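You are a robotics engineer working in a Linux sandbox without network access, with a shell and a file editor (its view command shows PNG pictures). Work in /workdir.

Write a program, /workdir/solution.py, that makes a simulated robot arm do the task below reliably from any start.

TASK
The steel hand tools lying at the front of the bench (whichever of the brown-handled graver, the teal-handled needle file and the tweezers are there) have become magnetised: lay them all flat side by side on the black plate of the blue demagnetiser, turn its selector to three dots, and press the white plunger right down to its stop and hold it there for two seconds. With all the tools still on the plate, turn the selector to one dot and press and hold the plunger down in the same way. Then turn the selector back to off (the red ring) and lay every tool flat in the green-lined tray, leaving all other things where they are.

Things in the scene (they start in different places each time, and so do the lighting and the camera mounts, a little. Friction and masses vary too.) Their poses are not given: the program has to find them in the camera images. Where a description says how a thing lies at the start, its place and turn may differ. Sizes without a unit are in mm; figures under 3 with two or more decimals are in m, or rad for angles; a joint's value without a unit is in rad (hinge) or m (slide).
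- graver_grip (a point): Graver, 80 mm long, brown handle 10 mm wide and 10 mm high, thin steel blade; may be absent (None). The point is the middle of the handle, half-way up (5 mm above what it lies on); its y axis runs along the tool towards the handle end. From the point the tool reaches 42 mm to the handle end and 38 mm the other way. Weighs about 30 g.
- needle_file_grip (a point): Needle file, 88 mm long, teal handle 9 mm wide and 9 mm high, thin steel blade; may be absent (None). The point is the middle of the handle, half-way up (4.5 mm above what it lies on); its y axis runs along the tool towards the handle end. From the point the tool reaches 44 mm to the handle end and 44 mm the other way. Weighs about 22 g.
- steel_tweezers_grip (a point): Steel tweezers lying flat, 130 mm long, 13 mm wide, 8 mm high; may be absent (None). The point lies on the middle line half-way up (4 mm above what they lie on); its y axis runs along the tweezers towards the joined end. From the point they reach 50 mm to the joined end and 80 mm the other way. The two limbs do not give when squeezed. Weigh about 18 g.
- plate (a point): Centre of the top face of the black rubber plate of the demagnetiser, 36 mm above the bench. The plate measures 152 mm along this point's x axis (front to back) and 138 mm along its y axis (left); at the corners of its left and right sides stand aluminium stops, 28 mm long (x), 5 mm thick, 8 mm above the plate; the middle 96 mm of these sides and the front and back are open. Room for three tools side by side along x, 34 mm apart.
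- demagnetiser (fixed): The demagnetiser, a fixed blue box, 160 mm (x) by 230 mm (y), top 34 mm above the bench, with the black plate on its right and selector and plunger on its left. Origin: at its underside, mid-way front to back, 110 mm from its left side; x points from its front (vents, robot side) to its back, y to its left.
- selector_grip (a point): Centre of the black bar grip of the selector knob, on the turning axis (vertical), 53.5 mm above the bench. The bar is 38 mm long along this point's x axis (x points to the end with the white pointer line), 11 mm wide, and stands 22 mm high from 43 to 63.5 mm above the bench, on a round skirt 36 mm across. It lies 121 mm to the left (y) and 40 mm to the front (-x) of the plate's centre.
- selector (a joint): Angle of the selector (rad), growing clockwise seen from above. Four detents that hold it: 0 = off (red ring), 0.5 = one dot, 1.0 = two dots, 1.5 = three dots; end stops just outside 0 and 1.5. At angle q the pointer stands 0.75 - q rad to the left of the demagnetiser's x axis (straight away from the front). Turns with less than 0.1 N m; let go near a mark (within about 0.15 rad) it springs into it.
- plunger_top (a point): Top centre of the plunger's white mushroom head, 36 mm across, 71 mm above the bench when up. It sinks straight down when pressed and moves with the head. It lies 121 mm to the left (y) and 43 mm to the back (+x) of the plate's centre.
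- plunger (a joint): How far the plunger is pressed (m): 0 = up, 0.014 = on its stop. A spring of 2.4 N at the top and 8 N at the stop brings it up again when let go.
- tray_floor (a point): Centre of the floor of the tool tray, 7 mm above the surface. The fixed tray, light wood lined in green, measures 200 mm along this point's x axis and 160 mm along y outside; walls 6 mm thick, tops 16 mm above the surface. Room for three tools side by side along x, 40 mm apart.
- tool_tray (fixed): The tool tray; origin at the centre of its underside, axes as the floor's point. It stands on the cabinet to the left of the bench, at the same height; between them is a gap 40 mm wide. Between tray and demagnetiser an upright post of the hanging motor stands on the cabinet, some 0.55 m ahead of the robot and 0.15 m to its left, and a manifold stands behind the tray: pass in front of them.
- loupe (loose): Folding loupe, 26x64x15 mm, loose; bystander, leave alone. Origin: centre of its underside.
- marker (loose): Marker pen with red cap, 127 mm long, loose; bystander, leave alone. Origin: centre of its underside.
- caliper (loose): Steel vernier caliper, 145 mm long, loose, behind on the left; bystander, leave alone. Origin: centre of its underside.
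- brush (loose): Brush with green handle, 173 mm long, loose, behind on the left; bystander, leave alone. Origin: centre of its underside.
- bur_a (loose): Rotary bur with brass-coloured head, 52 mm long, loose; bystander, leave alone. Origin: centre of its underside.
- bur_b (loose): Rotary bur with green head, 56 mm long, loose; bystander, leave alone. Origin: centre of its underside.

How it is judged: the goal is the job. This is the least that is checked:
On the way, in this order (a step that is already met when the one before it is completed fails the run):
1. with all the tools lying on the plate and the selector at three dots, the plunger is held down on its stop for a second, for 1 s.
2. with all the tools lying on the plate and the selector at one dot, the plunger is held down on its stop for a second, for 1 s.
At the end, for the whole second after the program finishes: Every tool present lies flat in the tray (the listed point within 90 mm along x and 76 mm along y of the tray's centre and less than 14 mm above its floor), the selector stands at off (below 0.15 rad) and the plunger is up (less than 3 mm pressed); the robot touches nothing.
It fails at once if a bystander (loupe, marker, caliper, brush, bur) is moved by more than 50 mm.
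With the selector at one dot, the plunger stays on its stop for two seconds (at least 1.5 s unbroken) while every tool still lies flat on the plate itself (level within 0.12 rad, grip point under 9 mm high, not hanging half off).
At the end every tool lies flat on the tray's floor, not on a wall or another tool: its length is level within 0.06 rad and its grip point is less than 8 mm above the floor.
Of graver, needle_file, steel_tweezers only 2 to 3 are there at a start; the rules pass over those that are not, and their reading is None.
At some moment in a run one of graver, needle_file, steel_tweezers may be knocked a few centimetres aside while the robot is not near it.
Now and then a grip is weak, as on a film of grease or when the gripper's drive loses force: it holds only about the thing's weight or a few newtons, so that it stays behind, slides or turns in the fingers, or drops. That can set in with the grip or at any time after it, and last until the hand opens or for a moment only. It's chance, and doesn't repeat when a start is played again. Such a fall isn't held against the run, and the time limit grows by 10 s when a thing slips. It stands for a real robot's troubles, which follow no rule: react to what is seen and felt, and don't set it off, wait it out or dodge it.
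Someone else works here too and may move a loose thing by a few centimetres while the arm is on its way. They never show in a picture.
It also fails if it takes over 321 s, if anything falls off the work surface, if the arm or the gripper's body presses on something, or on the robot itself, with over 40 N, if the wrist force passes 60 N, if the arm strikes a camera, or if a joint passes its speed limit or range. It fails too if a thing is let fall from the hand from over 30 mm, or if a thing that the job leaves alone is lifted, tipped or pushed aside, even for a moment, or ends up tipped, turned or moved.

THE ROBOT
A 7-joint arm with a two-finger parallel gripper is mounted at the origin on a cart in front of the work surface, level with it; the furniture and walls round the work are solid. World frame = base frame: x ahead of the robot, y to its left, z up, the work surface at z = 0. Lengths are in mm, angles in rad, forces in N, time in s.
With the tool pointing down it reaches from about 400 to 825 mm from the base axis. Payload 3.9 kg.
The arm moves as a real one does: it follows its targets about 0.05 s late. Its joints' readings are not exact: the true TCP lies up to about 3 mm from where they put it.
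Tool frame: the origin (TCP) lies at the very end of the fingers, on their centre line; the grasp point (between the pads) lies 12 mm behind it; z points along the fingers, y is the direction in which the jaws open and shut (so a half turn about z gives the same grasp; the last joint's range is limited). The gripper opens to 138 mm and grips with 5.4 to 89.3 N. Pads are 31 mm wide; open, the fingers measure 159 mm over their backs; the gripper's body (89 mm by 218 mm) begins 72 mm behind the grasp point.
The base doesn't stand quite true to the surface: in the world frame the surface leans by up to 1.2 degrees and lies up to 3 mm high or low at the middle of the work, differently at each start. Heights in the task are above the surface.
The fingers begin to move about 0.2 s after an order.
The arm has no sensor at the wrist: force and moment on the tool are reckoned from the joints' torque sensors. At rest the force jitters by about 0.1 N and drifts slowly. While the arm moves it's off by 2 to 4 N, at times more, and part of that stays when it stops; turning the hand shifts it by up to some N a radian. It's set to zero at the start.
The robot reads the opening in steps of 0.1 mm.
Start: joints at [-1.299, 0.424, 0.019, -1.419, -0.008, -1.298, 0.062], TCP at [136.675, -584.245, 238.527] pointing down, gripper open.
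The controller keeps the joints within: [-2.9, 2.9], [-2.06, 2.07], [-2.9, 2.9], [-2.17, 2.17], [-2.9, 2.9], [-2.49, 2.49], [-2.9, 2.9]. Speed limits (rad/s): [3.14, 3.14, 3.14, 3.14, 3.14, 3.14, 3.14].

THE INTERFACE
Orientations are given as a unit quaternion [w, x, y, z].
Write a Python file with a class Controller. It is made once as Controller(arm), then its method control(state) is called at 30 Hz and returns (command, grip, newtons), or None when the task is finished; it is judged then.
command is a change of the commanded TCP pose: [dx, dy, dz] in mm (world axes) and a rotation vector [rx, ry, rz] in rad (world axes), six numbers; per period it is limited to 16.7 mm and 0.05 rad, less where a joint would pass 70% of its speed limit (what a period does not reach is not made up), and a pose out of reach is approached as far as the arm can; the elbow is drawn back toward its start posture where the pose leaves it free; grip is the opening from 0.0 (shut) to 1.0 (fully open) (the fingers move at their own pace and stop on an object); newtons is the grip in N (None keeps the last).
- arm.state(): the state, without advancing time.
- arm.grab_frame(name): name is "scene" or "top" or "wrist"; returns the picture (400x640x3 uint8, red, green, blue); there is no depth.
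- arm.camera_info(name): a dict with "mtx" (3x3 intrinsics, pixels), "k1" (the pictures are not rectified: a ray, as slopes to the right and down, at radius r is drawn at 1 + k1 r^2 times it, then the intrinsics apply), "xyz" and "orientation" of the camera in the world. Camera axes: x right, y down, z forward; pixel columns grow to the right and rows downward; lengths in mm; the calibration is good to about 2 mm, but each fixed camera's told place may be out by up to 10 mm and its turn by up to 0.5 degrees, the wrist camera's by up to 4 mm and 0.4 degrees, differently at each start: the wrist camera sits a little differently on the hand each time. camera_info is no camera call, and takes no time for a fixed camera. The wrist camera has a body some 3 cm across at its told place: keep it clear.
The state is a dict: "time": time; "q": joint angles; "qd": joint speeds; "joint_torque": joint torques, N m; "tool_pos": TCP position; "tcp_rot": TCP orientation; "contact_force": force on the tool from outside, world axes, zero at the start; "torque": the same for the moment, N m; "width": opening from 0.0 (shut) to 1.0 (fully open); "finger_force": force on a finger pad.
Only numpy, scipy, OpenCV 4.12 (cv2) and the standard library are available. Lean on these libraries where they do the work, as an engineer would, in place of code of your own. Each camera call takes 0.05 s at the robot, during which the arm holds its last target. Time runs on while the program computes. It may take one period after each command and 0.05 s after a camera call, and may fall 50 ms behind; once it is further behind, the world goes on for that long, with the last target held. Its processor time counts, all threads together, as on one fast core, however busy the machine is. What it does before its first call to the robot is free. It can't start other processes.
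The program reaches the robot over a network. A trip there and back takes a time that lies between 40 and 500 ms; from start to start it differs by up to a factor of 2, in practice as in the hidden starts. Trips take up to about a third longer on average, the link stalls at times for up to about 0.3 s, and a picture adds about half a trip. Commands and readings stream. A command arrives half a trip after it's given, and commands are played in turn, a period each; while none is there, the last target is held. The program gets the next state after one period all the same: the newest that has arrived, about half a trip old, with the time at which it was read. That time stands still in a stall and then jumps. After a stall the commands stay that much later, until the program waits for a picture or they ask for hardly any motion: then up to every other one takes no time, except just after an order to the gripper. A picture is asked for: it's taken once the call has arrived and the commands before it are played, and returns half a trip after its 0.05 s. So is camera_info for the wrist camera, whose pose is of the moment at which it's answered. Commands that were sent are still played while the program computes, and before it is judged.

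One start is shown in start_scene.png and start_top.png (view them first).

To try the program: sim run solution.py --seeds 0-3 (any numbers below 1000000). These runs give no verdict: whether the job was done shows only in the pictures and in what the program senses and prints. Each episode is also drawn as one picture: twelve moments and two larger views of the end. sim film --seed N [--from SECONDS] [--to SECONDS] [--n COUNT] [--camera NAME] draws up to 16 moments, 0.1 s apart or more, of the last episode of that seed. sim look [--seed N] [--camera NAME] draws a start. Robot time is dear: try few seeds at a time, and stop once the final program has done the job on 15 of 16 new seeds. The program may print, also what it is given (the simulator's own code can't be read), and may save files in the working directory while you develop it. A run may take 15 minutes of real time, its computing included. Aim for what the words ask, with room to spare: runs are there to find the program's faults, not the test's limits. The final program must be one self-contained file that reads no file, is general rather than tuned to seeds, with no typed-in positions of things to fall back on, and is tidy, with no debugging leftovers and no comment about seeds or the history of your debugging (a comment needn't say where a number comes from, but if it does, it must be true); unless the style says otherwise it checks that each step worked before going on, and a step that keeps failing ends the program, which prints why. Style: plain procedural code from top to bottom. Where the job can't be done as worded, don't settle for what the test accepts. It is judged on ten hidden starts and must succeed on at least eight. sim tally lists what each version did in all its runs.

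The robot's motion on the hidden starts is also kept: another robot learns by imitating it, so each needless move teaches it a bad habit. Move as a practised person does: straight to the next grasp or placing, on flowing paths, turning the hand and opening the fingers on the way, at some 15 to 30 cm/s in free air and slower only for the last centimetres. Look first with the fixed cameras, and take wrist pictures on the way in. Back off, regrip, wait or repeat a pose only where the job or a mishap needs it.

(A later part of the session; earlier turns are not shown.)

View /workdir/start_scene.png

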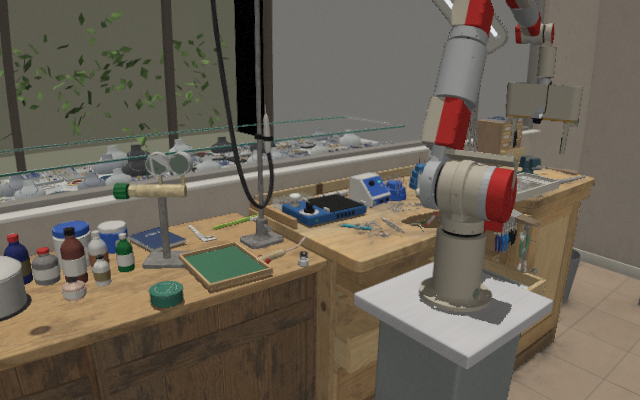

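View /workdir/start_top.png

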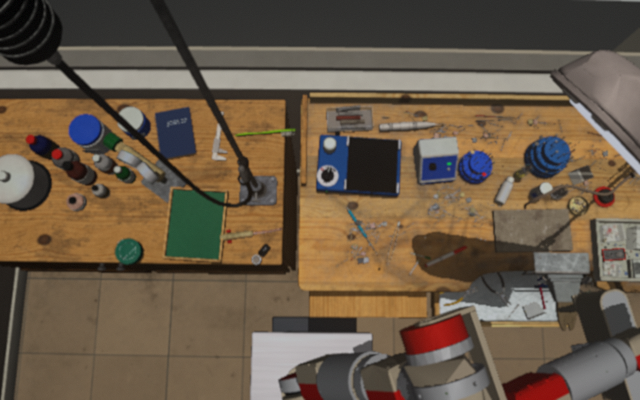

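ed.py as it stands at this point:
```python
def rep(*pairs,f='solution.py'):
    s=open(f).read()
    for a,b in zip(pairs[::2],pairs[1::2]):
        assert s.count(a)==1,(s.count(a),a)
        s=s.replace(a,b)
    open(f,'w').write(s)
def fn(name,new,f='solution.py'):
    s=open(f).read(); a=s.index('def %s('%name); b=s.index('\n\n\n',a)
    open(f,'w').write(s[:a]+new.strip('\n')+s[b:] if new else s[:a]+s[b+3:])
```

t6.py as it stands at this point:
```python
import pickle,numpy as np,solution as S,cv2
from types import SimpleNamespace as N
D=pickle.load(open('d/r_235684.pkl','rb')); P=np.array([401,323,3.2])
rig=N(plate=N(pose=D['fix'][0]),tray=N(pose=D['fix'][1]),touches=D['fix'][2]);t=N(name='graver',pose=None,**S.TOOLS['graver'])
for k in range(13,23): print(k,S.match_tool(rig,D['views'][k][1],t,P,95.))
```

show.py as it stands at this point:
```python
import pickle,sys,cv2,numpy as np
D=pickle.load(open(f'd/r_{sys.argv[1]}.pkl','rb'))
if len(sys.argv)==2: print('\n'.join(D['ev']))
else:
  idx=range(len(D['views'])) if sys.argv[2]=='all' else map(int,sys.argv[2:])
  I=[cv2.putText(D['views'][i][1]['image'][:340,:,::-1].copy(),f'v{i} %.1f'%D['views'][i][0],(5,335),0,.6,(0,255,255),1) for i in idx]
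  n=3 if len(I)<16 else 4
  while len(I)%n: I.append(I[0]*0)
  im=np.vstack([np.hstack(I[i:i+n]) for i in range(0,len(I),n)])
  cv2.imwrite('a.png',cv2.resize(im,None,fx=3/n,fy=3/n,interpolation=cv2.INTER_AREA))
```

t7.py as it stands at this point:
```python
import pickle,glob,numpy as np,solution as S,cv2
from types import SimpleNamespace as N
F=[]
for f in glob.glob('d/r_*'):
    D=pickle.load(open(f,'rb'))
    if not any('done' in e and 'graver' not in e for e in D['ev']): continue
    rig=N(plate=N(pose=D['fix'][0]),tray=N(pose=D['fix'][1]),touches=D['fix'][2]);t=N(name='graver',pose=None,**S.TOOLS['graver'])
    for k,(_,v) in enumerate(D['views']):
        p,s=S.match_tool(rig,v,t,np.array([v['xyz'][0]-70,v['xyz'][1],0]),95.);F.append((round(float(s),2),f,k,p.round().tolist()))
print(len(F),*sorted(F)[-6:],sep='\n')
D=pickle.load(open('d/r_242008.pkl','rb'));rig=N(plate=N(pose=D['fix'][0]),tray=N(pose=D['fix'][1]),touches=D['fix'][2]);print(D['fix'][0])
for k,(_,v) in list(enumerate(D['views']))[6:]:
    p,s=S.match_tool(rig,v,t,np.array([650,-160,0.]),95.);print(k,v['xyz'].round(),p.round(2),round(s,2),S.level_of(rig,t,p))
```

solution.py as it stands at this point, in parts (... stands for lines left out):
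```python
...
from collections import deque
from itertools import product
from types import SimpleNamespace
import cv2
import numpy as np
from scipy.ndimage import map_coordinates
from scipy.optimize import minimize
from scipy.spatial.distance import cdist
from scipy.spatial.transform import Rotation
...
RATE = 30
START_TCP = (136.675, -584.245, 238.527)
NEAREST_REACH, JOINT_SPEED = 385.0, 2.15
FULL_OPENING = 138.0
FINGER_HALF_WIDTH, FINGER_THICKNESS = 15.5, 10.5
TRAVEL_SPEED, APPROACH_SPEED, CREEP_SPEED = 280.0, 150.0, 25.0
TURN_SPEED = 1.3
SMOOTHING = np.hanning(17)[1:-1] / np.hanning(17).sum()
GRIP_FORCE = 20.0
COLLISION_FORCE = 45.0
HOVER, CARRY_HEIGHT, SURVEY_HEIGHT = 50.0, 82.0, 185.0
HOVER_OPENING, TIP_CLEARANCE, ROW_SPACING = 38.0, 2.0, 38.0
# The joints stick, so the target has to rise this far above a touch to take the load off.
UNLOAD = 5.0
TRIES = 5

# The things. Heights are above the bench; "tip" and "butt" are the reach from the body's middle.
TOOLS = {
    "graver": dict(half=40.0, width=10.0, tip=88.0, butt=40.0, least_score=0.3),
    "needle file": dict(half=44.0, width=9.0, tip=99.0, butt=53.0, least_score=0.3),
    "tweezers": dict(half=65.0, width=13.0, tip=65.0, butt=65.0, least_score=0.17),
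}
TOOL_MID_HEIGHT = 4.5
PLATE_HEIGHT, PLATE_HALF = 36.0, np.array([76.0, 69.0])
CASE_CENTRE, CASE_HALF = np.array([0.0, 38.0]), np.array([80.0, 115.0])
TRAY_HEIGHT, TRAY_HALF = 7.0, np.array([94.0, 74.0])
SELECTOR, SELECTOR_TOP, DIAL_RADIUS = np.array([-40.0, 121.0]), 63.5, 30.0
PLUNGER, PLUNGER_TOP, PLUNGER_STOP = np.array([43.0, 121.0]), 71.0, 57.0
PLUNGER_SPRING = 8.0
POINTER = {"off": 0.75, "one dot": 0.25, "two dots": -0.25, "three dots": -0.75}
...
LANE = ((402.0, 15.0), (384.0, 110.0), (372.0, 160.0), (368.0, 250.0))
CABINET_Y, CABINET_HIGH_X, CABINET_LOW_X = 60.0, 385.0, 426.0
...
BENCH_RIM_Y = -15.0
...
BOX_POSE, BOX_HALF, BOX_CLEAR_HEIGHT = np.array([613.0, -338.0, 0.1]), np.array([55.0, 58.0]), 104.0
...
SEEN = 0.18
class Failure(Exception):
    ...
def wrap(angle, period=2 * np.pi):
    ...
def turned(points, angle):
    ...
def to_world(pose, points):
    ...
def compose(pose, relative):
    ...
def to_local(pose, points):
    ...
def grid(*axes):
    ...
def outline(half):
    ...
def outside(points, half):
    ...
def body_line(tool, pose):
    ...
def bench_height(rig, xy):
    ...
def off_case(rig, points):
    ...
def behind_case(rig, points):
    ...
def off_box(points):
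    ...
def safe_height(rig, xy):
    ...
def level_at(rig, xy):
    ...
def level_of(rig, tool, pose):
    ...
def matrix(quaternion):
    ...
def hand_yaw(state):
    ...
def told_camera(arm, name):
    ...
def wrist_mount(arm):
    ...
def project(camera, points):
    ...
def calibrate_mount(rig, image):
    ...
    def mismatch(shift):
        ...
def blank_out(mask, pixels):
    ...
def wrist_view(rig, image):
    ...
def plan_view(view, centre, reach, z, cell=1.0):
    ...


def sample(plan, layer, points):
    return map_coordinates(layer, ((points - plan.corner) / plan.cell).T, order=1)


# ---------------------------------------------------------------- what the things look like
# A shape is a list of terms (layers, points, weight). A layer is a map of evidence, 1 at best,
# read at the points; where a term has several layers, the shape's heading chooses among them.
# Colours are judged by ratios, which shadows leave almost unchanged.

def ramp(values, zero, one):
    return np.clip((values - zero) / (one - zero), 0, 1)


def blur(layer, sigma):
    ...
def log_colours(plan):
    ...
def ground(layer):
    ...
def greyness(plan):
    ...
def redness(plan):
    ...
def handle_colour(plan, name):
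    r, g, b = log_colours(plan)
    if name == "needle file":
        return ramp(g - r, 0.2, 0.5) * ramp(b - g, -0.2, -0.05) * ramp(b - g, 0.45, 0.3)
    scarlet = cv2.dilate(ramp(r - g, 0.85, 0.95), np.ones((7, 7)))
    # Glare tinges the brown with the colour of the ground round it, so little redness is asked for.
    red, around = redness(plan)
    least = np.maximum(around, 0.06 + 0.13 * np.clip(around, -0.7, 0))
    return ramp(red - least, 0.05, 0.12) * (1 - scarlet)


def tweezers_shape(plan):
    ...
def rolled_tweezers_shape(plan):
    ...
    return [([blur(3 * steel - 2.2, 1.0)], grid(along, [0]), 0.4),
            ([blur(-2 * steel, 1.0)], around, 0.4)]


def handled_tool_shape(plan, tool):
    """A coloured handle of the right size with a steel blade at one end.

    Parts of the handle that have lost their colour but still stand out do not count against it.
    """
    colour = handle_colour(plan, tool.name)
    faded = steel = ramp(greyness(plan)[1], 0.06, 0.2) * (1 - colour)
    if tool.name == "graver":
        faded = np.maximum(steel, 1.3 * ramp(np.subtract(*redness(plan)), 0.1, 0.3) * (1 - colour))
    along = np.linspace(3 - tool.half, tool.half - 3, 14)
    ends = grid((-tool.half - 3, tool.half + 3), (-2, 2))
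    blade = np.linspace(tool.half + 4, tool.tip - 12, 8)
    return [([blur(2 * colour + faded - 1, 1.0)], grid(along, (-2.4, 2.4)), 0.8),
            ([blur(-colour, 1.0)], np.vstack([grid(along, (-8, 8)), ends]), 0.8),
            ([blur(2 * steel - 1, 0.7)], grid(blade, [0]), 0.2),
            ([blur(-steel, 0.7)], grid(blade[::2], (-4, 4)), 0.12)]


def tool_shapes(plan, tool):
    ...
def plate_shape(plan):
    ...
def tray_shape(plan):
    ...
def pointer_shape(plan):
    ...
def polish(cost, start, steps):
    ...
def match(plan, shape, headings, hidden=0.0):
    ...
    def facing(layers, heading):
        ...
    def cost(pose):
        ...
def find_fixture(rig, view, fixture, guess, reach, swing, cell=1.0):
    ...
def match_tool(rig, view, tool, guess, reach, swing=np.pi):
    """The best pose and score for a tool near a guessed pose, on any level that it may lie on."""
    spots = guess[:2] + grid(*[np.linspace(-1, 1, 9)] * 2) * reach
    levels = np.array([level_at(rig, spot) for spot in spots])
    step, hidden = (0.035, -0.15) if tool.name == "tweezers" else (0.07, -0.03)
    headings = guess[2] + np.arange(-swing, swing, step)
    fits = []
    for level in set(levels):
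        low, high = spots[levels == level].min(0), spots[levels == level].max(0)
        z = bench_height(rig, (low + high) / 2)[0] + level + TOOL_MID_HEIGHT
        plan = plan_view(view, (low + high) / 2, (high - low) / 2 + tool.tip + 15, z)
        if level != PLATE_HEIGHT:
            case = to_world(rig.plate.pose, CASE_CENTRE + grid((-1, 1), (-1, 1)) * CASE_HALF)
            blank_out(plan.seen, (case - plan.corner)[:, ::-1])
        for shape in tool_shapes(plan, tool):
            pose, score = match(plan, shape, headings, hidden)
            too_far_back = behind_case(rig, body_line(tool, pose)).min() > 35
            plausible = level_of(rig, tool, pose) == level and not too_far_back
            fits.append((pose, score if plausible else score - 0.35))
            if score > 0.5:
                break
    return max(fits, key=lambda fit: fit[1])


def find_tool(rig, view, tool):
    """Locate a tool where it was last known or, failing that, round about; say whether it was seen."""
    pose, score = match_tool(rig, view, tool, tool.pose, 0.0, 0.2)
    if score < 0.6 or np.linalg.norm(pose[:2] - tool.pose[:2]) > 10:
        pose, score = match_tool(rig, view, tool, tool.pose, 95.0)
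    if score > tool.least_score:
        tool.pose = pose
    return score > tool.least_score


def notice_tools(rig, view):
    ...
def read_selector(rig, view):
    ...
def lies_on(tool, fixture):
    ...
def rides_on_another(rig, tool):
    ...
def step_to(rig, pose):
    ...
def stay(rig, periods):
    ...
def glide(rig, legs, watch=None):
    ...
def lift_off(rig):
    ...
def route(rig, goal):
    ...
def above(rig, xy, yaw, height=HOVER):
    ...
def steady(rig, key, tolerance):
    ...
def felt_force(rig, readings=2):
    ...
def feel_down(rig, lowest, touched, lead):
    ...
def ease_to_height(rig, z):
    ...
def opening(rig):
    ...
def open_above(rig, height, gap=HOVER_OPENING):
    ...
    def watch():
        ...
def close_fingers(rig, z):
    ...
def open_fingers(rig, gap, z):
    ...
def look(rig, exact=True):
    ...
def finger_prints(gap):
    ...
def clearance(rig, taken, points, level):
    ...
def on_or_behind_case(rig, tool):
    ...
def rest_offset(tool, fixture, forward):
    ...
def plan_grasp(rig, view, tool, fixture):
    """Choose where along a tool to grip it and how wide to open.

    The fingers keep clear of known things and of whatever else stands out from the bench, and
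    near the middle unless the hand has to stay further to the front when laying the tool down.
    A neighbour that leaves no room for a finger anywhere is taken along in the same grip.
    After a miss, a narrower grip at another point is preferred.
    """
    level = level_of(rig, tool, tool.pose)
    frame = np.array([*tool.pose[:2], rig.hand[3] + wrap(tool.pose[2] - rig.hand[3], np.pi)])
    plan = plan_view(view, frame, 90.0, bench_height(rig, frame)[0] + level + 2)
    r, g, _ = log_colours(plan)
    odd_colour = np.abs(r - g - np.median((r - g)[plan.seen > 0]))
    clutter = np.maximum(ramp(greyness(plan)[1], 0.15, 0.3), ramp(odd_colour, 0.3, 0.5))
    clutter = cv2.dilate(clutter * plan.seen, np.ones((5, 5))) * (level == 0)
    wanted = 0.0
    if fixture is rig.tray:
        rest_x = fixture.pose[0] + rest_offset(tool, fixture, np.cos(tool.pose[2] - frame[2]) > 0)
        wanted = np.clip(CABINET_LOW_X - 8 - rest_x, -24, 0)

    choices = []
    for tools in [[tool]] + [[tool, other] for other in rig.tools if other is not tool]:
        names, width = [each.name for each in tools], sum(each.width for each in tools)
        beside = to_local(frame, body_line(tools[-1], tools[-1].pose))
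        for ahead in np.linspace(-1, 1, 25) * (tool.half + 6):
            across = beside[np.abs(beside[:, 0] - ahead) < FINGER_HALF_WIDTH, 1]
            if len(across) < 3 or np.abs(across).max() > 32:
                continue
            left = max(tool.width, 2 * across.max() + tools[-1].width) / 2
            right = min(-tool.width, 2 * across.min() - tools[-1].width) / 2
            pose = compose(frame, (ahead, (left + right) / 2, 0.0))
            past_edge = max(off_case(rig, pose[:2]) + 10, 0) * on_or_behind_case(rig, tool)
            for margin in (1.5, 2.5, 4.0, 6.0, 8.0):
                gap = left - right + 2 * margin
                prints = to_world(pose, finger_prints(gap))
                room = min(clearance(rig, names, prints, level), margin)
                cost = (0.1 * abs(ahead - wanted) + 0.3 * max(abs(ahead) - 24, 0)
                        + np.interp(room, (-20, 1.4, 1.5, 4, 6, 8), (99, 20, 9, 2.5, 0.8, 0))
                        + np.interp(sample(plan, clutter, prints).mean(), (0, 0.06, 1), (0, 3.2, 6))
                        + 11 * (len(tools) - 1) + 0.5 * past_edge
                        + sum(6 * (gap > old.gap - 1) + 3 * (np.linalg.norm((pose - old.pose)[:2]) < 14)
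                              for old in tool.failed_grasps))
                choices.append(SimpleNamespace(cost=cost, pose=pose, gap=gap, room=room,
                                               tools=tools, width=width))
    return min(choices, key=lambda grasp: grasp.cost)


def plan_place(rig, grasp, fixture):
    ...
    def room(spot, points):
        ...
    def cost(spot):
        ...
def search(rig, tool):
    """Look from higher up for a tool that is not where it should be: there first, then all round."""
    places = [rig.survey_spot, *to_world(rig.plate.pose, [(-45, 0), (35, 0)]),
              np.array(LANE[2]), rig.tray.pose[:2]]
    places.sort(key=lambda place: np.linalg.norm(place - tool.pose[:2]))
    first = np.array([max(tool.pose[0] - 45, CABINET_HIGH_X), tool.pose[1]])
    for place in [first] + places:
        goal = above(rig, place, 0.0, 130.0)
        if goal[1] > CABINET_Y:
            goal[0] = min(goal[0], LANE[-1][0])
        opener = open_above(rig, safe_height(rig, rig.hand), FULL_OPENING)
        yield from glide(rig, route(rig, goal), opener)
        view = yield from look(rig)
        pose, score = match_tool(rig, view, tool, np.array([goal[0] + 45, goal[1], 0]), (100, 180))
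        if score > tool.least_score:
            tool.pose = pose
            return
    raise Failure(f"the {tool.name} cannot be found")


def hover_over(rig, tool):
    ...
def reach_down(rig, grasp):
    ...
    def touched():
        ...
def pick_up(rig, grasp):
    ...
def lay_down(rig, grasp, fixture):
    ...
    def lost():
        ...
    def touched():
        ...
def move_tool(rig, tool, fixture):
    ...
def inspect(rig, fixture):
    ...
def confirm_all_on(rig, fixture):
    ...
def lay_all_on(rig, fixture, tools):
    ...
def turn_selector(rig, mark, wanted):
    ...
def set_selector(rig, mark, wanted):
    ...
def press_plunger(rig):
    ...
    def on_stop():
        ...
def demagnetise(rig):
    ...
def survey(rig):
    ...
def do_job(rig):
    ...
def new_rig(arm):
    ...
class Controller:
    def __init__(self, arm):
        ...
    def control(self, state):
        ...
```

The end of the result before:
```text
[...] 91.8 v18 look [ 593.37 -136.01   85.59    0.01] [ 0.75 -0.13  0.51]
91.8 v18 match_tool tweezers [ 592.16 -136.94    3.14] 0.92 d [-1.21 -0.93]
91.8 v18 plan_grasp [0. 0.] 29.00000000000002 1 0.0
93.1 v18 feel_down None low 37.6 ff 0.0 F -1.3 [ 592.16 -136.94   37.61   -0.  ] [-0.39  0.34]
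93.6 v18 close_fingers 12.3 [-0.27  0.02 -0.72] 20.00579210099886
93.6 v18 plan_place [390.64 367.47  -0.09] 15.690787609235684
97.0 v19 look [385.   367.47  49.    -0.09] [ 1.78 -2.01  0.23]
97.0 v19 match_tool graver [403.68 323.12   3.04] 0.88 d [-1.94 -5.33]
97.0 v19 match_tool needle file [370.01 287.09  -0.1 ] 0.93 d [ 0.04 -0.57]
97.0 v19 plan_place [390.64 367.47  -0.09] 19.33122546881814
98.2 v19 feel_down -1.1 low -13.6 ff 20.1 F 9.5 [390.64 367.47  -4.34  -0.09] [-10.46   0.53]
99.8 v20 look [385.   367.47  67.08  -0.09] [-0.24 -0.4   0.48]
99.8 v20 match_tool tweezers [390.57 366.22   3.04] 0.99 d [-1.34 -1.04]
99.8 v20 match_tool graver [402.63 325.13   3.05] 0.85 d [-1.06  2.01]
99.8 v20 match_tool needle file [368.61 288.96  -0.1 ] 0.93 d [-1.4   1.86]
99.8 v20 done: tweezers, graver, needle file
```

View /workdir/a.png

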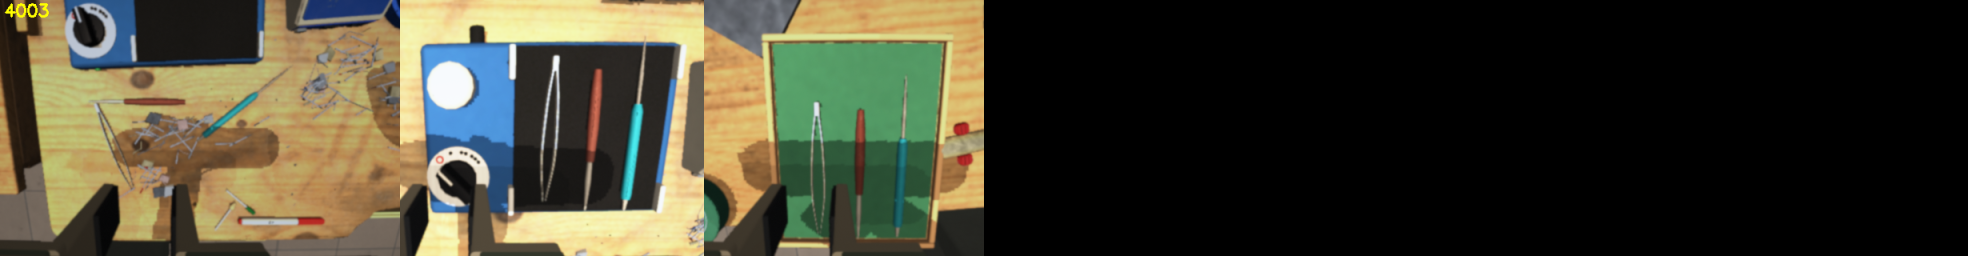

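```bash
cd /workdir && cat > e.py <<'E'
from ed import *
rep("max(off_case(rig, pose[:2]) + 10, 0)","max(off_case(rig, pose[:2]), 0)","0.5 * past_edge","1.5 * past_edge",
'''        faded = np.maximum(steel, 1.3 * ramp(np.subtract(*redness(plan)), 0.1, 0.3) * (1 - colour))
''','''        red, around = redness(plan)
        against_green = ramp(red - around, 0.1, 0.3) * ramp(around, -0.15, -0.3)
        faded = np.maximum(steel, 1.3 * against_green * (1 - colour))
''',"    Parts of the handle that have lost their colour but still stand out do not count against it.\n","    Parts of the handle that lie under swarf, or that the tray's green glare has faded, are excused.\n")
E
python3 e.py; awk 'length>105' solution.py; python3 t6.py | head -3; python3 t4.py | tail -8; sim run solution.py --seeds 5000-5007 2>&1 | tee out.txt
```

```text
13 (array([280.        , 202.        ,   6.14840735]), np.float64(-0.0575999990105629))
14 (array([285.71551659, 203.49125383,   5.3841377 ]), np.float64(-0.039567578583955765))
15 (array([280.        , 202.        ,   6.14840735]), np.float64(-0.0575999990105629))
false
(0.12, 'g', '264173', 1, [323.0, -107.0])
(0.12, 'n', '238504', 3, [510.0, -337.0])
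(0.13, 'g', '234702', 3, [304.0, -29.0])
(0.13, 'g', '238504', 1, [389.0, -186.0])
(0.13, 'g', '254820', 1, [493.0, -115.0])
(0.13, 'n', '254820', 1, [489.0, -99.0])
87 [0.4159655  0.4561758  0.52037632 0.52288866 0.53266609] [0.07589186 0.07726299 0.08193467 0.08896331 0.12919324]
seed 5000: ran (73.07 s, 2.3 s of it while the program computed)
  peaks (forces smoothed over 0.04 s; joint_speed as a share of its limit): {'wrist_N': 17.9, 'joint_speed': 0.41}; upsets: ['graver was moved 32 mm at 2.1 s', 'needle_file knocked at 56.3 s']
  printed:
    the graver slipped from the fingers
    done: graver, needle file
seed 5001: ran (76.06 s, 2.52 s of it while the program computed)
  peaks (forces smoothed over 0.04 s; joint_speed as a share of its limit): {'wrist_N': 18.05, 'joint_speed': 0.37}; upsets: ['graver knocked at 63.3 s']
  printed:
    the graver slipped from the fingers
    done: tweezers, graver
seed 5002: ran (72.57 s, 3.16 s of it while the program computed)
  peaks (forces smoothed over 0.04 s; joint_speed as a share of its limit): {'wrist_N': 19.67, 'joint_speed': 0.45}; upsets: ['needle_file was moved 31 mm at 2.7 s', 'steel_tweezers knocked at 52.2 s']
  printed:
    done: tweezers, needle file
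seed 5003: ran (71.47 s, 2.83 s of it while the program computed)
  peaks (forces smoothed over 0.04 s; joint_speed as a share of its limit): {'wrist_N': 23.83, 'joint_speed': 0.42}; upsets: ['graver was moved 25 mm at 2.8 s', 'graver knocked at 59.2 s']
  printed:
    done: tweezers, graver
seed 5004: ran (69.93 s, 3.21 s of it while the program computed)
  peaks (forces smoothed over 0.04 s; joint_speed as a share of its limit): {'wrist_N': 18.17, 'joint_speed': 0.37}; upsets: ['steel_tweezers knocked at 51.0 s']
  printed:
    done: tweezers, needle file
seed 5005: ran (84.33 s, 3.25 s of it while the program computed)
  peaks (forces smoothed over 0.04 s; joint_speed as a share of its limit): {'wrist_N': 22.34, 'joint_speed': 0.42}; upsets: ['graver knocked at 64.4 s']
  printed:
    done: tweezers, graver, needle file
seed 5006: ran (89.83 s, 2.64 s of it while the program computed)
  peaks (forces smoothed over 0.04 s; joint_speed as a share of its limit): {'wrist_N': 21.08, 'joint_speed': 0.5}
  printed:
    done: tweezers, graver, needle file
seed 5007: ran (48.71 s, 4.72 s of it while the program computed)
  peaks (forces smoothed over 0.04 s; joint_speed as a share of its limit): {'wrist_N': 19.32, 'joint_speed': 0.4}
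  printed:
    the needle file is not where it was
    the needle file is not where it was
    the needle file is not where it was
    the needle file is not where it was
    the needle file is not where it was
    stopped: the needle file could not be brought to the plate
seed 5000 drawn, picture: /workdir/pics/film_102_5000.png
seed 5001 drawn, picture: /workdir/pics/film_102_5001.png
seed 5002 drawn, picture: /workdir/pics/film_102_5002.png
seed 5003 drawn, picture: /workdir/pics/film_102_5003.png
seed 5004 drawn, picture: /workdir/pics/film_102_5004.png
seed 5005 drawn, picture: /workdir/pics/film_102_5005.png
seed 5006 drawn, picture: /workdir/pics/film_102_5006.png
seed 5007 drawn, picture: /workdir/pics/film_102_5007.png
8 run
Traceback (most recent call last):
  File "/workdir/t6.py", line 5, in <module>
    for k in range(13,23): print(k,S.match_tool(rig,D['views'][k][1],t,P,95.))
                                                    ~~~~~~~~~~^^^
IndexError: list index out of range
```

```bash
cd /workdir && cat solution.py hooks.py > dev.py; sim run dev.py --seeds 5007 | tee o.txt; id=$(grep -oP 'id \K\d+' o.txt); python3 show.py $id | head -50; python3 show.py $id 0 1 2 3 4 5
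```

View /workdir/a.png

```text
seed 5007: ran (42.76 s, 4.64 s of it while the program computed)
  peaks (forces smoothed over 0.04 s; joint_speed as a share of its limit): {'wrist_N': 19.15, 'joint_speed': 0.4}
  printed:
    24.6 the needle file is not where it was
    29.2 the needle file is not where it was
    40.8 stopped: the needle file cannot be found
    id 232286
seed 5007 drawn, picture: /workdir/pics/film_103_5007.png
1 run
0.0 v-1 find_fixture plate True [ 589.08 -165.52   -0.01]
0.0 v-1 find_fixture tray True [422.38 343.58   0.02]
3.7 v0 look [ 400.   -115.52  185.      0.  ] [-0.37 -0.22 -0.02]
3.7 v0 find_fixture plate True [ 590.78 -160.99   -0.02]
3.7 v0 match_tool graver [ 381.18 -217.02   -0.11] 0.87 d [-19.6  -66.03]
3.7 v0 match_tool needle file [ 443.74 -132.55    1.46] 0.27 d [42.96 18.44]
3.7 v0 match_tool tweezers [412.32 -48.86   3.07] 0.85 d [ 11.55 102.12]
6.6 v1 look [412.32 -48.86  50.    -0.07] [-1.37  0.42 -0.68]
6.6 v1 match_tool tweezers [412.09 -52.45   3.06] 0.77 d [-0.23 -3.59]
6.6 v1 match_tool needle file [ 441.03 -137.78    1.45] 0.36 d [40.26 13.21]
6.6 v1 plan_grasp [0. 0.] 29.000000000000007 1 0.0
8.7 v1 feel_down 0.9 low -14.8 ff 3.9 F 5.9 [412.09 -52.45  -1.15  -0.08] [0.   2.96]
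9.4 v1 close_fingers 12.3 [-1.94  0.1  -0.43] 19.993571776722092
9.4 v1 plan_place [ 591.58 -123.     -0.02] 32.499999999999915
11.3 v2 look [ 591.58 -123.     86.64   -0.02] [-0.17  0.04  0.45]
11.3 v2 find_fixture plate True [ 591.14 -162.11   -0.03]
11.3 v2 plan_place [ 592.11 -124.12   -0.03] 32.49999999999994
13.4 v2 feel_down 37.0 low 18.9 ff 20.0 F 6.4 [ 592.11 -124.12   33.72   -0.03] [0.64 2.43]
16.1 v3 look [ 381.18 -217.02   50.65   -0.11] [ 0.43 -0.01  0.45]
16.1 v3 match_tool graver [ 379.69 -217.54   -0.11] 0.89 d [-1.49 -0.53]
16.1 v3 match_tool needle file [ 442.65 -133.75    1.46] 0.38 d [1.61 4.04]
16.1 v3 match_tool needle file [ 442.7  -133.65    1.46] 0.38 d [1.67 4.14]
16.1 v3 plan_grasp [0. 0.] 26.00000000000002 1 0.0
17.6 v3 feel_down 2.6 low -10.8 ff 2.9 F 3.2 [ 379.69 -217.54    0.84   -0.11] [0.66 2.12]
18.2 v3 close_fingers 9.5 [-0.61  0.8  -0.98] 19.983430802822113
18.2 v3 plan_place [ 575.14 -161.7    -0.03] 16.26210335566903
20.3 v4 look [ 575.14 -161.7    85.97   -0.03] [-0.38 -0.99  0.08]
20.3 v4 match_tool tweezers [ 594.99 -123.23    3.12] 0.65 d [3.  0.9]
20.3 v4 plan_place [ 575.14 -161.7    -0.03] 17.01065332495276
21.8 v4 feel_down 35.8 low 25.9 ff 8.9 F 13.1 [ 575.14 -161.7    32.62   -0.03] [-0.03  0.53]
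24.6 v5 look [ 442.7  -133.65   51.01   -1.69] [ 0.45 -0.33  0.89]
24.6 v5 match_tool needle file [ 441.77 -136.26    1.46] 0.19 d [-0.93 -2.62]
24.6 v5 match_tool needle file [ 443.44 -110.69   -1.65] 0.24 d [ 0.74 22.95]
24.6 v5 the needle file is not where it was
26.7 v6 look [ 397.7  -133.65  131.64    0.  ] [ 0.04  0.12 -1.23]
26.7 v6 match_tool needle file [ 443.01 -132.62    1.46] 0.33 d [0.31 1.03]
29.2 v7 look [ 443.01 -132.62   51.     -1.69] [-1.16 -0.52  0.71]
29.2 v7 match_tool needle file [ 445.46 -108.59    1.46] 0.17 d [ 2.45 24.03]
29.2 v7 match_tool needle file [ 445.46 -109.26   -1.68] 0.2 d [ 2.45 23.36]
29.2 v7 the needle file is not where it was
31.4 v8 look [ 398.01 -132.62  131.63    0.  ] [ 0.86 -0.24  0.01]
31.4 v8 match_tool needle file [ 442.42 -133.68    1.45] 0.3 d [-0.59 -1.06]
32.8 v9 look [ 400.   -115.52  131.5     0.  ] [0.03 1.18 0.11]
32.8 v9 match_tool needle file [ 442.6  -134.16    1.45] 0.29 d [ -2.4  -18.63]
34.5 v10 look [ 546.15 -160.96  165.72    0.  ] [-0.29  0.05  0.02]
34.5 v10 match_tool needle file [470.47  15.48  -0.2 ] 0.08 d [-120.68  176.44]
36.0 v11 look [ 626.12 -163.01  164.76    0.  ] [-0.1  -0.63 -0.12]
36.0 v11 match_tool needle file [ 551.91 -308.95   -1.96] 0.04 d [-119.22 -145.95]
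39.0 v12 look [368.   160.   130.54   0.  ] [ 0.23 -0.38  1.11]
39.0 v12 match_tool needle file [291.57  -6.75   0.81] -0.03 d [-121.43 -166.75]
```

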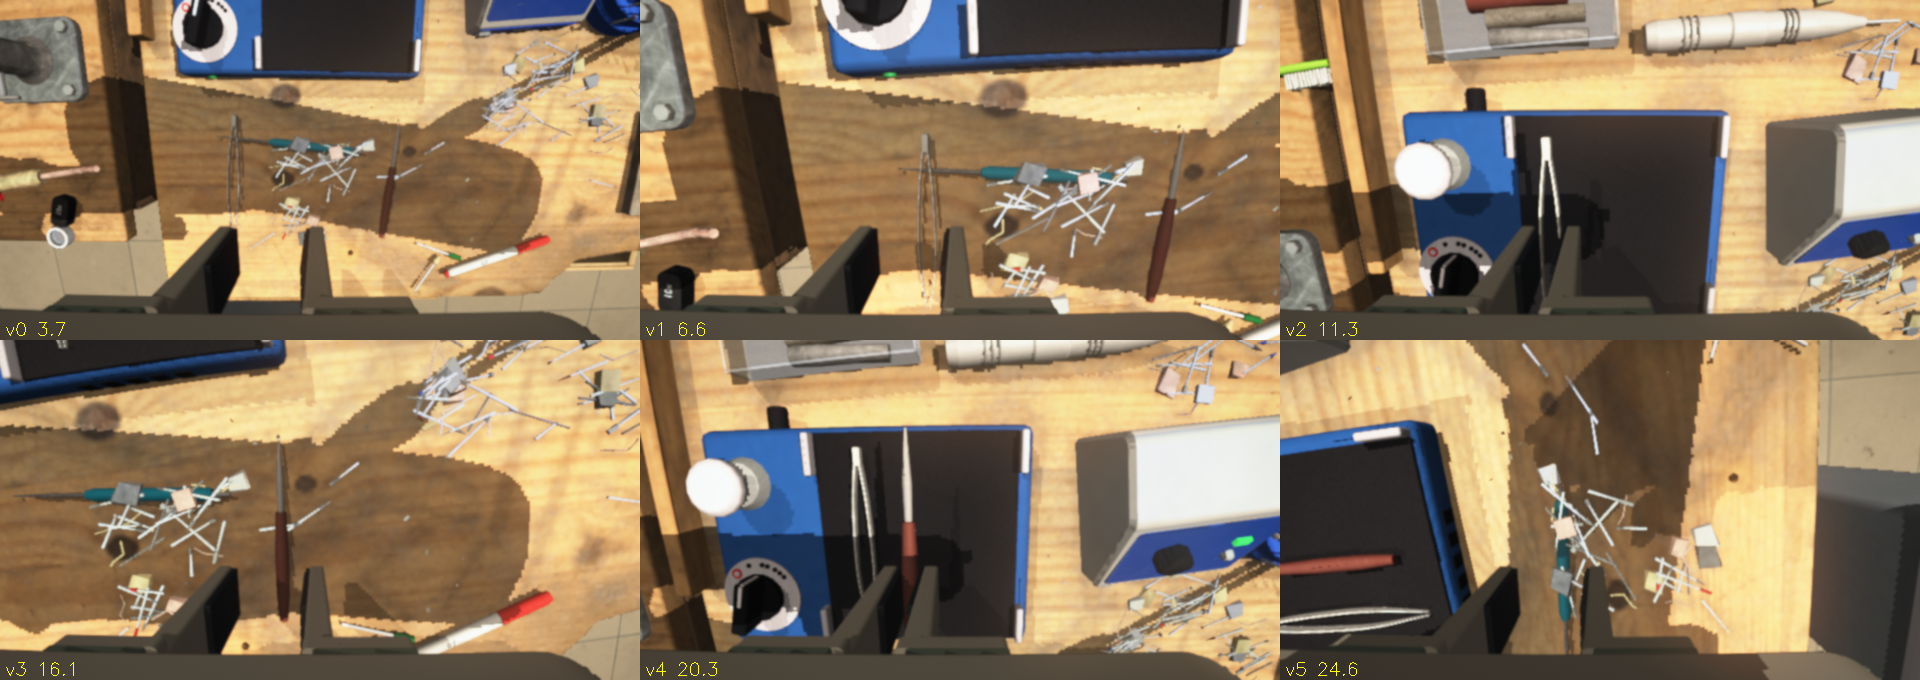

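```bash
cd /workdir && cat > e.py <<'E'
from ed import *
rep("blur(2 * colour + faded - 1, 1.0)","blur(2.6 * colour + faded - 1, 1.0)","blur(-colour, 1.0)","blur(-1.6 * colour, 1.0)",
'''    if score < 0.6 or np.linalg.norm(pose[:2] - tool.pose[:2]) > 10:
        pose, score = match_tool(rig, view, tool, tool.pose, 95.0)
''','''    shifted = np.linalg.norm(pose[:2] - tool.pose[:2]) > 10
    if shifted or score < 0.6:
        elsewhere = match_tool(rig, view, tool, tool.pose, 95.0)
        if shifted or score <= tool.least_score or elsewhere[1] > score + 0.08:
            pose, score = elsewhere
''')
E
python3 e.py; sed -i 's/sorted(F)\[-6:\]/sorted(F)[-10:]/' t4.py; python3 t4.py; python3 t7.py | head -7; cat > t6.py <<'E'
import pickle,numpy as np,solution as S,cv2,glob,re
from types import SimpleNamespace as N
D=pickle.load(open('d/r_232286.pkl','rb')); P=np.array([442.7,-133.6,1.46])
rig=N(plate=N(pose=D['fix'][0]),tray=N(pose=D['fix'][1]),touches=D['fix'][2]);t=N(name='needle file',pose=None,**S.TOOLS['needle file'])
for k in (0,1,3,5,6,7,8,9): t.pose=P; print(k,S.match_tool(rig,D['views'][k][1],t,P,0.,.2),S.match_tool(rig,D['views'][k][1],t,P,95.)[1],S.find_tool(rig,D['views'][k][1],t),t.pose)
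# every earlier rejected search, rescored
R=[]
for f in glob.glob('d/r_*'):
  D=pickle.load(open(f,'rb'));rig=N(plate=N(pose=D['fix'][0]),tray=N(pose=D['fix'][1]),touches=D['fix'][2])
  for e in D['ev']:
    m=re.search(r'v(\d+) match_tool (graver|needle file) \[(.*?)\] (\S+) d \[(.*)\]',e)
    if m and float(m[4])<.3 and np.hypot(*np.array(m[5].split(),float))>65:
      p=np.array(m[3].split(),float);t=N(name=m[2],pose=None,**S.TOOLS[m[2]]);q,s=S.match_tool(rig,D['views'][int(m[1])][1],t,p,20.);R.append((round(float(s),2),m[4],m[2],f,m[1],q.round().tolist()))
print(len(R),*sorted(R)[-10:],sep='\n')
E
python3 t6.py
```

```text
520
(0.44, 0.37, 'n', '232907', 6, 3, 0, [599.0, -168.0])
(0.5, 0.33, 'n', '235684', 6, 1, 0, [442.0, -269.0])
(0.5, 0.41, 'g', '226153', 11, 4, 0, [581.0, -172.0])
(0.52, 0.31, 'g', '242008', 9, 2, 0, [621.0, -139.0])
(0.53, 0.38, 'n', '241996', 6, 0, 0, [575.0, -169.0])
(0.54, 0.33, 'n', '232286', 6, 0, 0, [443.0, -133.0])
(0.55, 0.36, 'n', '232286', 1, 1, 0, [441.0, -137.0])
(0.57, 0.34, 'g', '198487', 11, 0, 0, [632.0, -165.0])
moved
(0.6, 0.39, 'n', '207592', 11, 13, 0, [639.0, -162.0])
(1.01, 0.73, 'g', '232780', 6, 8, 0, [592.0, -169.0])
(0.85, 0.34, 'g', '235684', 3, 29, 0, [449.0, -43.0])
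(1.07, 0.5, 'g', '235684', 8, 24, 0, [658.0, -177.0])
(1.16, 0.52, 'g', '235684', 11, 20, 0, [652.0, -177.0])
(1.01, 0.68, 'g', '275094', 14, 11, 0, [374.0, 324.0])
false
(0.11, 'n', '255351', 5, [296.0, -23.0])
(0.12, 'g', '226153', 5, [440.0, -294.0])
(0.12, 'g', '256329', 1, [433.0, -195.0])
(0.12, 'g', '264173', 1, [323.0, -107.0])
(0.12, 'g', '264173', 3, [436.0, -127.0])
(0.12, 'n', '238504', 3, [510.0, -337.0])
(0.13, 'g', '234702', 3, [304.0, -29.0])
(0.13, 'g', '238504', 1, [389.0, -186.0])
(0.13, 'g', '254820', 1, [493.0, -115.0])
(0.13, 'n', '254820', 1, [489.0, -99.0])
87 [0.4159655  0.4561758  0.52037632 0.52288866 0.53266609] [0.07589186 0.07726299 0.08193467 0.08896331 0.12919324]
15
(0.13, 'd/r_234702.pkl', 3, [304.0, -28.0, -1.0])
(0.14, 'd/r_234702.pkl', 6, [563.0, -136.0, -0.0])
(0.15, 'd/r_234702.pkl', 2, [529.0, -149.0, -0.0])
(0.15, 'd/r_234702.pkl', 4, [545.0, -136.0, -0.0])
(0.15, 'd/r_234702.pkl', 11, [502.0, -116.0, -0.0])
(0.15, 'd/r_234702.pkl', 13, [345.0, 357.0, 0.0])
0 (array([ 443.72763891, -132.97624208,    1.46035108]), np.float64(0.4381081759929657)) 0.425934374332428 True [ 443.72763891 -132.97624208    1.46035108]
1 (array([ 441.24898451, -136.69335862,    1.45032499]), np.float64(0.5314050316810608)) 0.5254814624786377 True [ 441.24898451 -136.69335862    1.45032499]
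3 (array([ 442.45907887, -133.50612686,    1.45280561]), np.float64(0.6015824675559998)) 0.6076841950416565 True [ 442.45907887 -133.50612686    1.45280561]
5 (array([ 441.76095021, -136.22319691,    1.45992823]), np.float64(0.3639099597930908)) 0.3806353211402893 True [ 441.76095021 -136.22319691    1.45992823]
6 (array([ 443.01011732, -132.45002703,    1.45600379]), np.float64(0.5081139802932739)) 0.5232892632484436 True [ 443.01011732 -132.45002703    1.45600379]
7 (array([ 442.60409523, -136.57427949,    1.46389097]), np.float64(0.38130584359169006)) 0.3625900447368622 True [ 442.60409523 -136.57427949    1.46389097]
8 (array([ 442.4483615 , -133.61293407,    1.45381836]), np.float64(0.4626005291938782)) 0.4520856440067291 True [ 442.4483615  -133.61293407    1.45381836]
9 (array([ 442.77015101, -134.11330007,    1.45633981]), np.float64(0.4792889654636383)) 0.4733426868915558 True [ 442.77015101 -134.11330007    1.45633981]
27
(0.09, '0.17', 'needle file', 'd/r_254820.pkl', '1', [375.0, -354.0, 2.0])
(0.1, '0.04', 'needle file', 'd/r_232286.pkl', '11', [499.0, -326.0, -1.0])
(0.1, '0.04', 'needle file', 'd/r_264173.pkl', '11', [624.0, -132.0, 3.0])
(0.1, '0.1', 'needle file', 'd/r_232286.pkl', '13', [306.0, 554.0, -1.0])
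(0.1, '0.13', 'needle file', 'd/r_253531.pkl', '1', [418.0, -232.0, 1.0])
(0.11, '0.12', 'needle file', 'd/r_253531.pkl', '0', [299.0, -19.0, -1.0])
(0.11, '0.16', 'needle file', 'd/r_253531.pkl', '3', [332.0, -242.0, -1.0])
(0.12, '0.13', 'graver', 'd/r_234702.pkl', '1', [299.0, -262.0, -1.0])
(0.13, '0.13', 'graver', 'd/r_234702.pkl', '3', [304.0, -29.0, -1.0])
(0.94, '-0.35', 'graver', 'd/r_255351.pkl', '14', [449.0, 351.0, 3.0])
```

```bash
cd /workdir && python3 show.py 255351 | grep ' v14 '; cat > e.py <<'E'
from ed import *
rep('''            too_far_back = behind_case(rig, body_line(tool, pose)).min() > 35
            plausible = level_of(rig, tool, pose) == level and not too_far_back
            fits.append((pose, score if plausible else score - 0.35))
''','''            if behind_case(rig, body_line(tool, pose)).min() > 35:
                score = 0.0  # Things that look like the tools lie at the back of the bench.
            fits.append((pose, score if level_of(rig, tool, pose) == level else score - 0.35))
''',"butt=40.0, least_score=0.3","butt=40.0, least_score=0.28","butt=53.0, least_score=0.3","butt=53.0, least_score=0.28",
"A layer is a map of evidence, 1 at best,\n# read at the points;","A layer is a map of evidence for and against,\n# read at the points;")
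E
python3 e.py; awk 'length>105' solution.py; cat > t12.py <<'E'
import pickle,glob,re,numpy as np,solution as S,cv2,os
from types import SimpleNamespace as N
from multiprocessing import Pool
cv2.setNumThreads(1)
def one(f):
  D=pickle.load(open(f,'rb')); rig=N(plate=N(pose=D['fix'][0]),tray=N(pose=D['fix'][1]),touches=D['fix'][2]); F=[]
  for name in ('graver','needle file'):
    t=N(name=name,pose=None,**S.TOOLS[name]); seen=[]
    for e in D['ev']:
      m=re.search(r'match_tool '+name+r' \[(.*?)\] (\S+)',e)
      if m and float(m[2])>.3: seen.append(np.array(m[1].split(),float))
    for k,(_,v) in enumerate(D['views']):
      for dy in (-130,130):
        p,s=S.match_tool(rig,v,t,np.array([v['xyz'][0]-30,v['xyz'][1]+dy,0]),(100,50))
        if s>.2 and not any(np.linalg.norm((p-q)[:2])<70 for q in seen): F.append((round(float(s),2),name[0],f[4:10],k,p.round().tolist()))
  return F
print(*sorted(sum(Pool(4).map(one,sorted(glob.glob('d/r_*'),key=os.path.getmtime)[-14:]),[])),sep='\n')
E
python3 t12.py
```

```text
69.8 v14 look [385.   327.07  61.23  -0.11] [-0.12  0.03  0.21]
69.8 v14 match_tool graver [340.22 338.74   3.27] -0.35 d [-97.04  50.26]
69.8 v14 match_tool graver [449.19 351.01   3.03] 0.78 d [11.93 62.53]
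69.8 v14 plan_place [413.15 327.07  -0.11] 7.68549012026226
71.4 v14 feel_down 11.9 low 0.2 ff 20.0 F 16.4 [413.15 327.07   8.68  -0.11] [4.23 0.58]
(0.2, 'g', '264173', 8, [419.0, 112.0, 2.0])
(0.21, 'g', '228603', 12, [471.0, 405.0, 3.0])
(0.21, 'g', '242008', 10, [417.0, 102.0, -2.0])
(0.28, 'g', '232780', 9, [418.0, 103.0, 2.0])
(0.28, 'g', '264173', 7, [418.0, 108.0, 2.0])
(0.3, 'g', '232286', 4, [559.0, -149.0, 3.0])
(0.32, 'g', '264173', 9, [419.0, 103.0, 2.0])
(0.33, 'g', '232286', 13, [420.0, 107.0, 2.0])
(0.33, 'g', '235684', 16, [418.0, 99.0, -2.0])
(0.36, 'g', '232780', 11, [419.0, 100.0, -2.0])
(0.44, 'g', '235684', 7, [651.0, 26.0, -3.0])
(0.48, 'g', '235684', 9, [651.0, 26.0, -0.0])
(0.56, 'g', '235684', 10, [651.0, 25.0, -3.0])
(0.57, 'g', '235684', 15, [651.0, 25.0, -3.0])
(0.64, 'g', '235684', 12, [651.0, 25.0, -3.0])
(0.68, 'g', '235684', 10, [651.0, 26.0, 3.0])
(0.68, 'g', '235684', 13, [651.0, 26.0, -0.0])
(0.68, 'g', '235684', 16, [649.0, 24.0, -3.0])
(0.73, 'g', '235684', 11, [650.0, 26.0, -0.0])
(0.77, 'g', '235684', 14, [651.0, 25.0, -3.0])
```

```bash
cd /workdir && cat > e.py <<'E'
from ed import *
rep('''            if behind_case(rig, body_line(tool, pose)).min() > 35:
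                score = 0.0  # Things that look like the tools lie at the back of the bench.
''','''            # The bench's rim and the things at its back can look much like a tool.
            on_rim = BENCH_RIM_Y + 30 < pose[1] < CABINET_Y
            if on_rim or behind_case(rig, body_line(tool, pose)).min() > 35:
                score = 0.0
''','''(100, 180))
        if score > tool.least_score:''','''(100, 180))
        if score > 1.4 * tool.least_score:''')
E
python3 e.py; awk 'length>105' solution.py; sim run solution.py --seeds 5007 2>&1; sim run solution.py --seeds 6000-6007 2>&1 | tee out.txt
```

```text
seed 5007: ran (86.17 s, 2.41 s of it while the program computed)
  peaks (forces smoothed over 0.04 s; joint_speed as a share of its limit): {'wrist_N': 24.31, 'joint_speed': 0.38}
  printed:
    done: tweezers, needle file, graver
seed 5007 drawn, picture: /workdir/pics/film_104_5007.png
1 run
seed 6000: ran (71.88 s, 2.23 s of it while the program computed)
  peaks (forces smoothed over 0.04 s; joint_speed as a share of its limit): {'wrist_N': 17.78, 'joint_speed': 0.45}; upsets: ['graver was moved 20 mm at 4.4 s', 'graver knocked at 52.4 s']
  printed:
    done: graver, needle file
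seed 6001: ran (81.78 s, 2.61 s of it while the program computed)
  peaks (forces smoothed over 0.04 s; joint_speed as a share of its limit): {'wrist_N': 25.79, 'joint_speed': 0.37}; upsets: ['graver knocked at 64.7 s']
  printed:
    the needle file slipped from the fingers
    done: tweezers, graver, needle file
seed 6002: ran (71.13 s, 2.84 s of it while the program computed)
  peaks (forces smoothed over 0.04 s; joint_speed as a share of its limit): {'wrist_N': 18.78, 'joint_speed': 0.41}; upsets: ['graver was moved 30 mm at 3.6 s', 'graver knocked at 53.5 s']
  printed:
    done: graver, needle file
seed 6003: ran (70.17 s, 2.37 s of it while the program computed)
  peaks (forces smoothed over 0.04 s; joint_speed as a share of its limit): {'wrist_N': 26.14, 'joint_speed': 0.37}
  printed:
    done: tweezers, needle file
seed 6004: ran (97.32 s, 4.12 s of it while the program computed)
  peaks (forces smoothed over 0.04 s; joint_speed as a share of its limit): {'wrist_N': 20.93, 'joint_speed': 0.38}; upsets: ['steel_tweezers knocked at 18.1 s']
  printed:
    the tweezers does not lie properly on the plate
    done: tweezers, needle file, graver
seed 6005: ran (77.26 s, 2.69 s of it while the program computed)
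  peaks (forces smoothed over 0.04 s; joint_speed as a share of its limit): {'wrist_N': 17.77, 'joint_speed': 0.36}; upsets: ['graver was moved 30 mm at 2.2 s', 'needle_file knocked at 57.9 s']
  printed:
    the graver slipped from the fingers
    done: needle file, graver
seed 6006: ran (69.57 s, 2.27 s of it while the program computed)
  peaks (forces smoothed over 0.04 s; joint_speed as a share of its limit): {'wrist_N': 24.92, 'joint_speed': 0.38}
  printed:
    done: graver, needle file
seed 6007: ran (82.45 s, 2.55 s of it while the program computed)
  peaks (forces smoothed over 0.04 s; joint_speed as a share of its limit): {'wrist_N': 23.41, 'joint_speed': 0.37}; upsets: ['needle_file knocked at 51.6 s']
  printed:
    missed the needle file: the fingers stopped at 13.8 mm
    missed the needle file: the fingers stopped at 14.0 mm
    done: needle file, graver
seed 6000 drawn, picture: /workdir/pics/film_112_6000.png
seed 6001 drawn, picture: /workdir/pics/film_112_6001.png
seed 6002 drawn, picture: /workdir/pics/film_112_6002.png
seed 6003 drawn, picture: /workdir/pics/film_112_6003.png
seed 6004 drawn, picture: /workdir/pics/film_112_6004.png
seed 6005 drawn, picture: /workdir/pics/film_112_6005.png
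seed 6006 drawn, picture: /workdir/pics/film_112_6006.png
seed 6007 drawn, picture: /workdir/pics/film_112_6007.png
8 run
```

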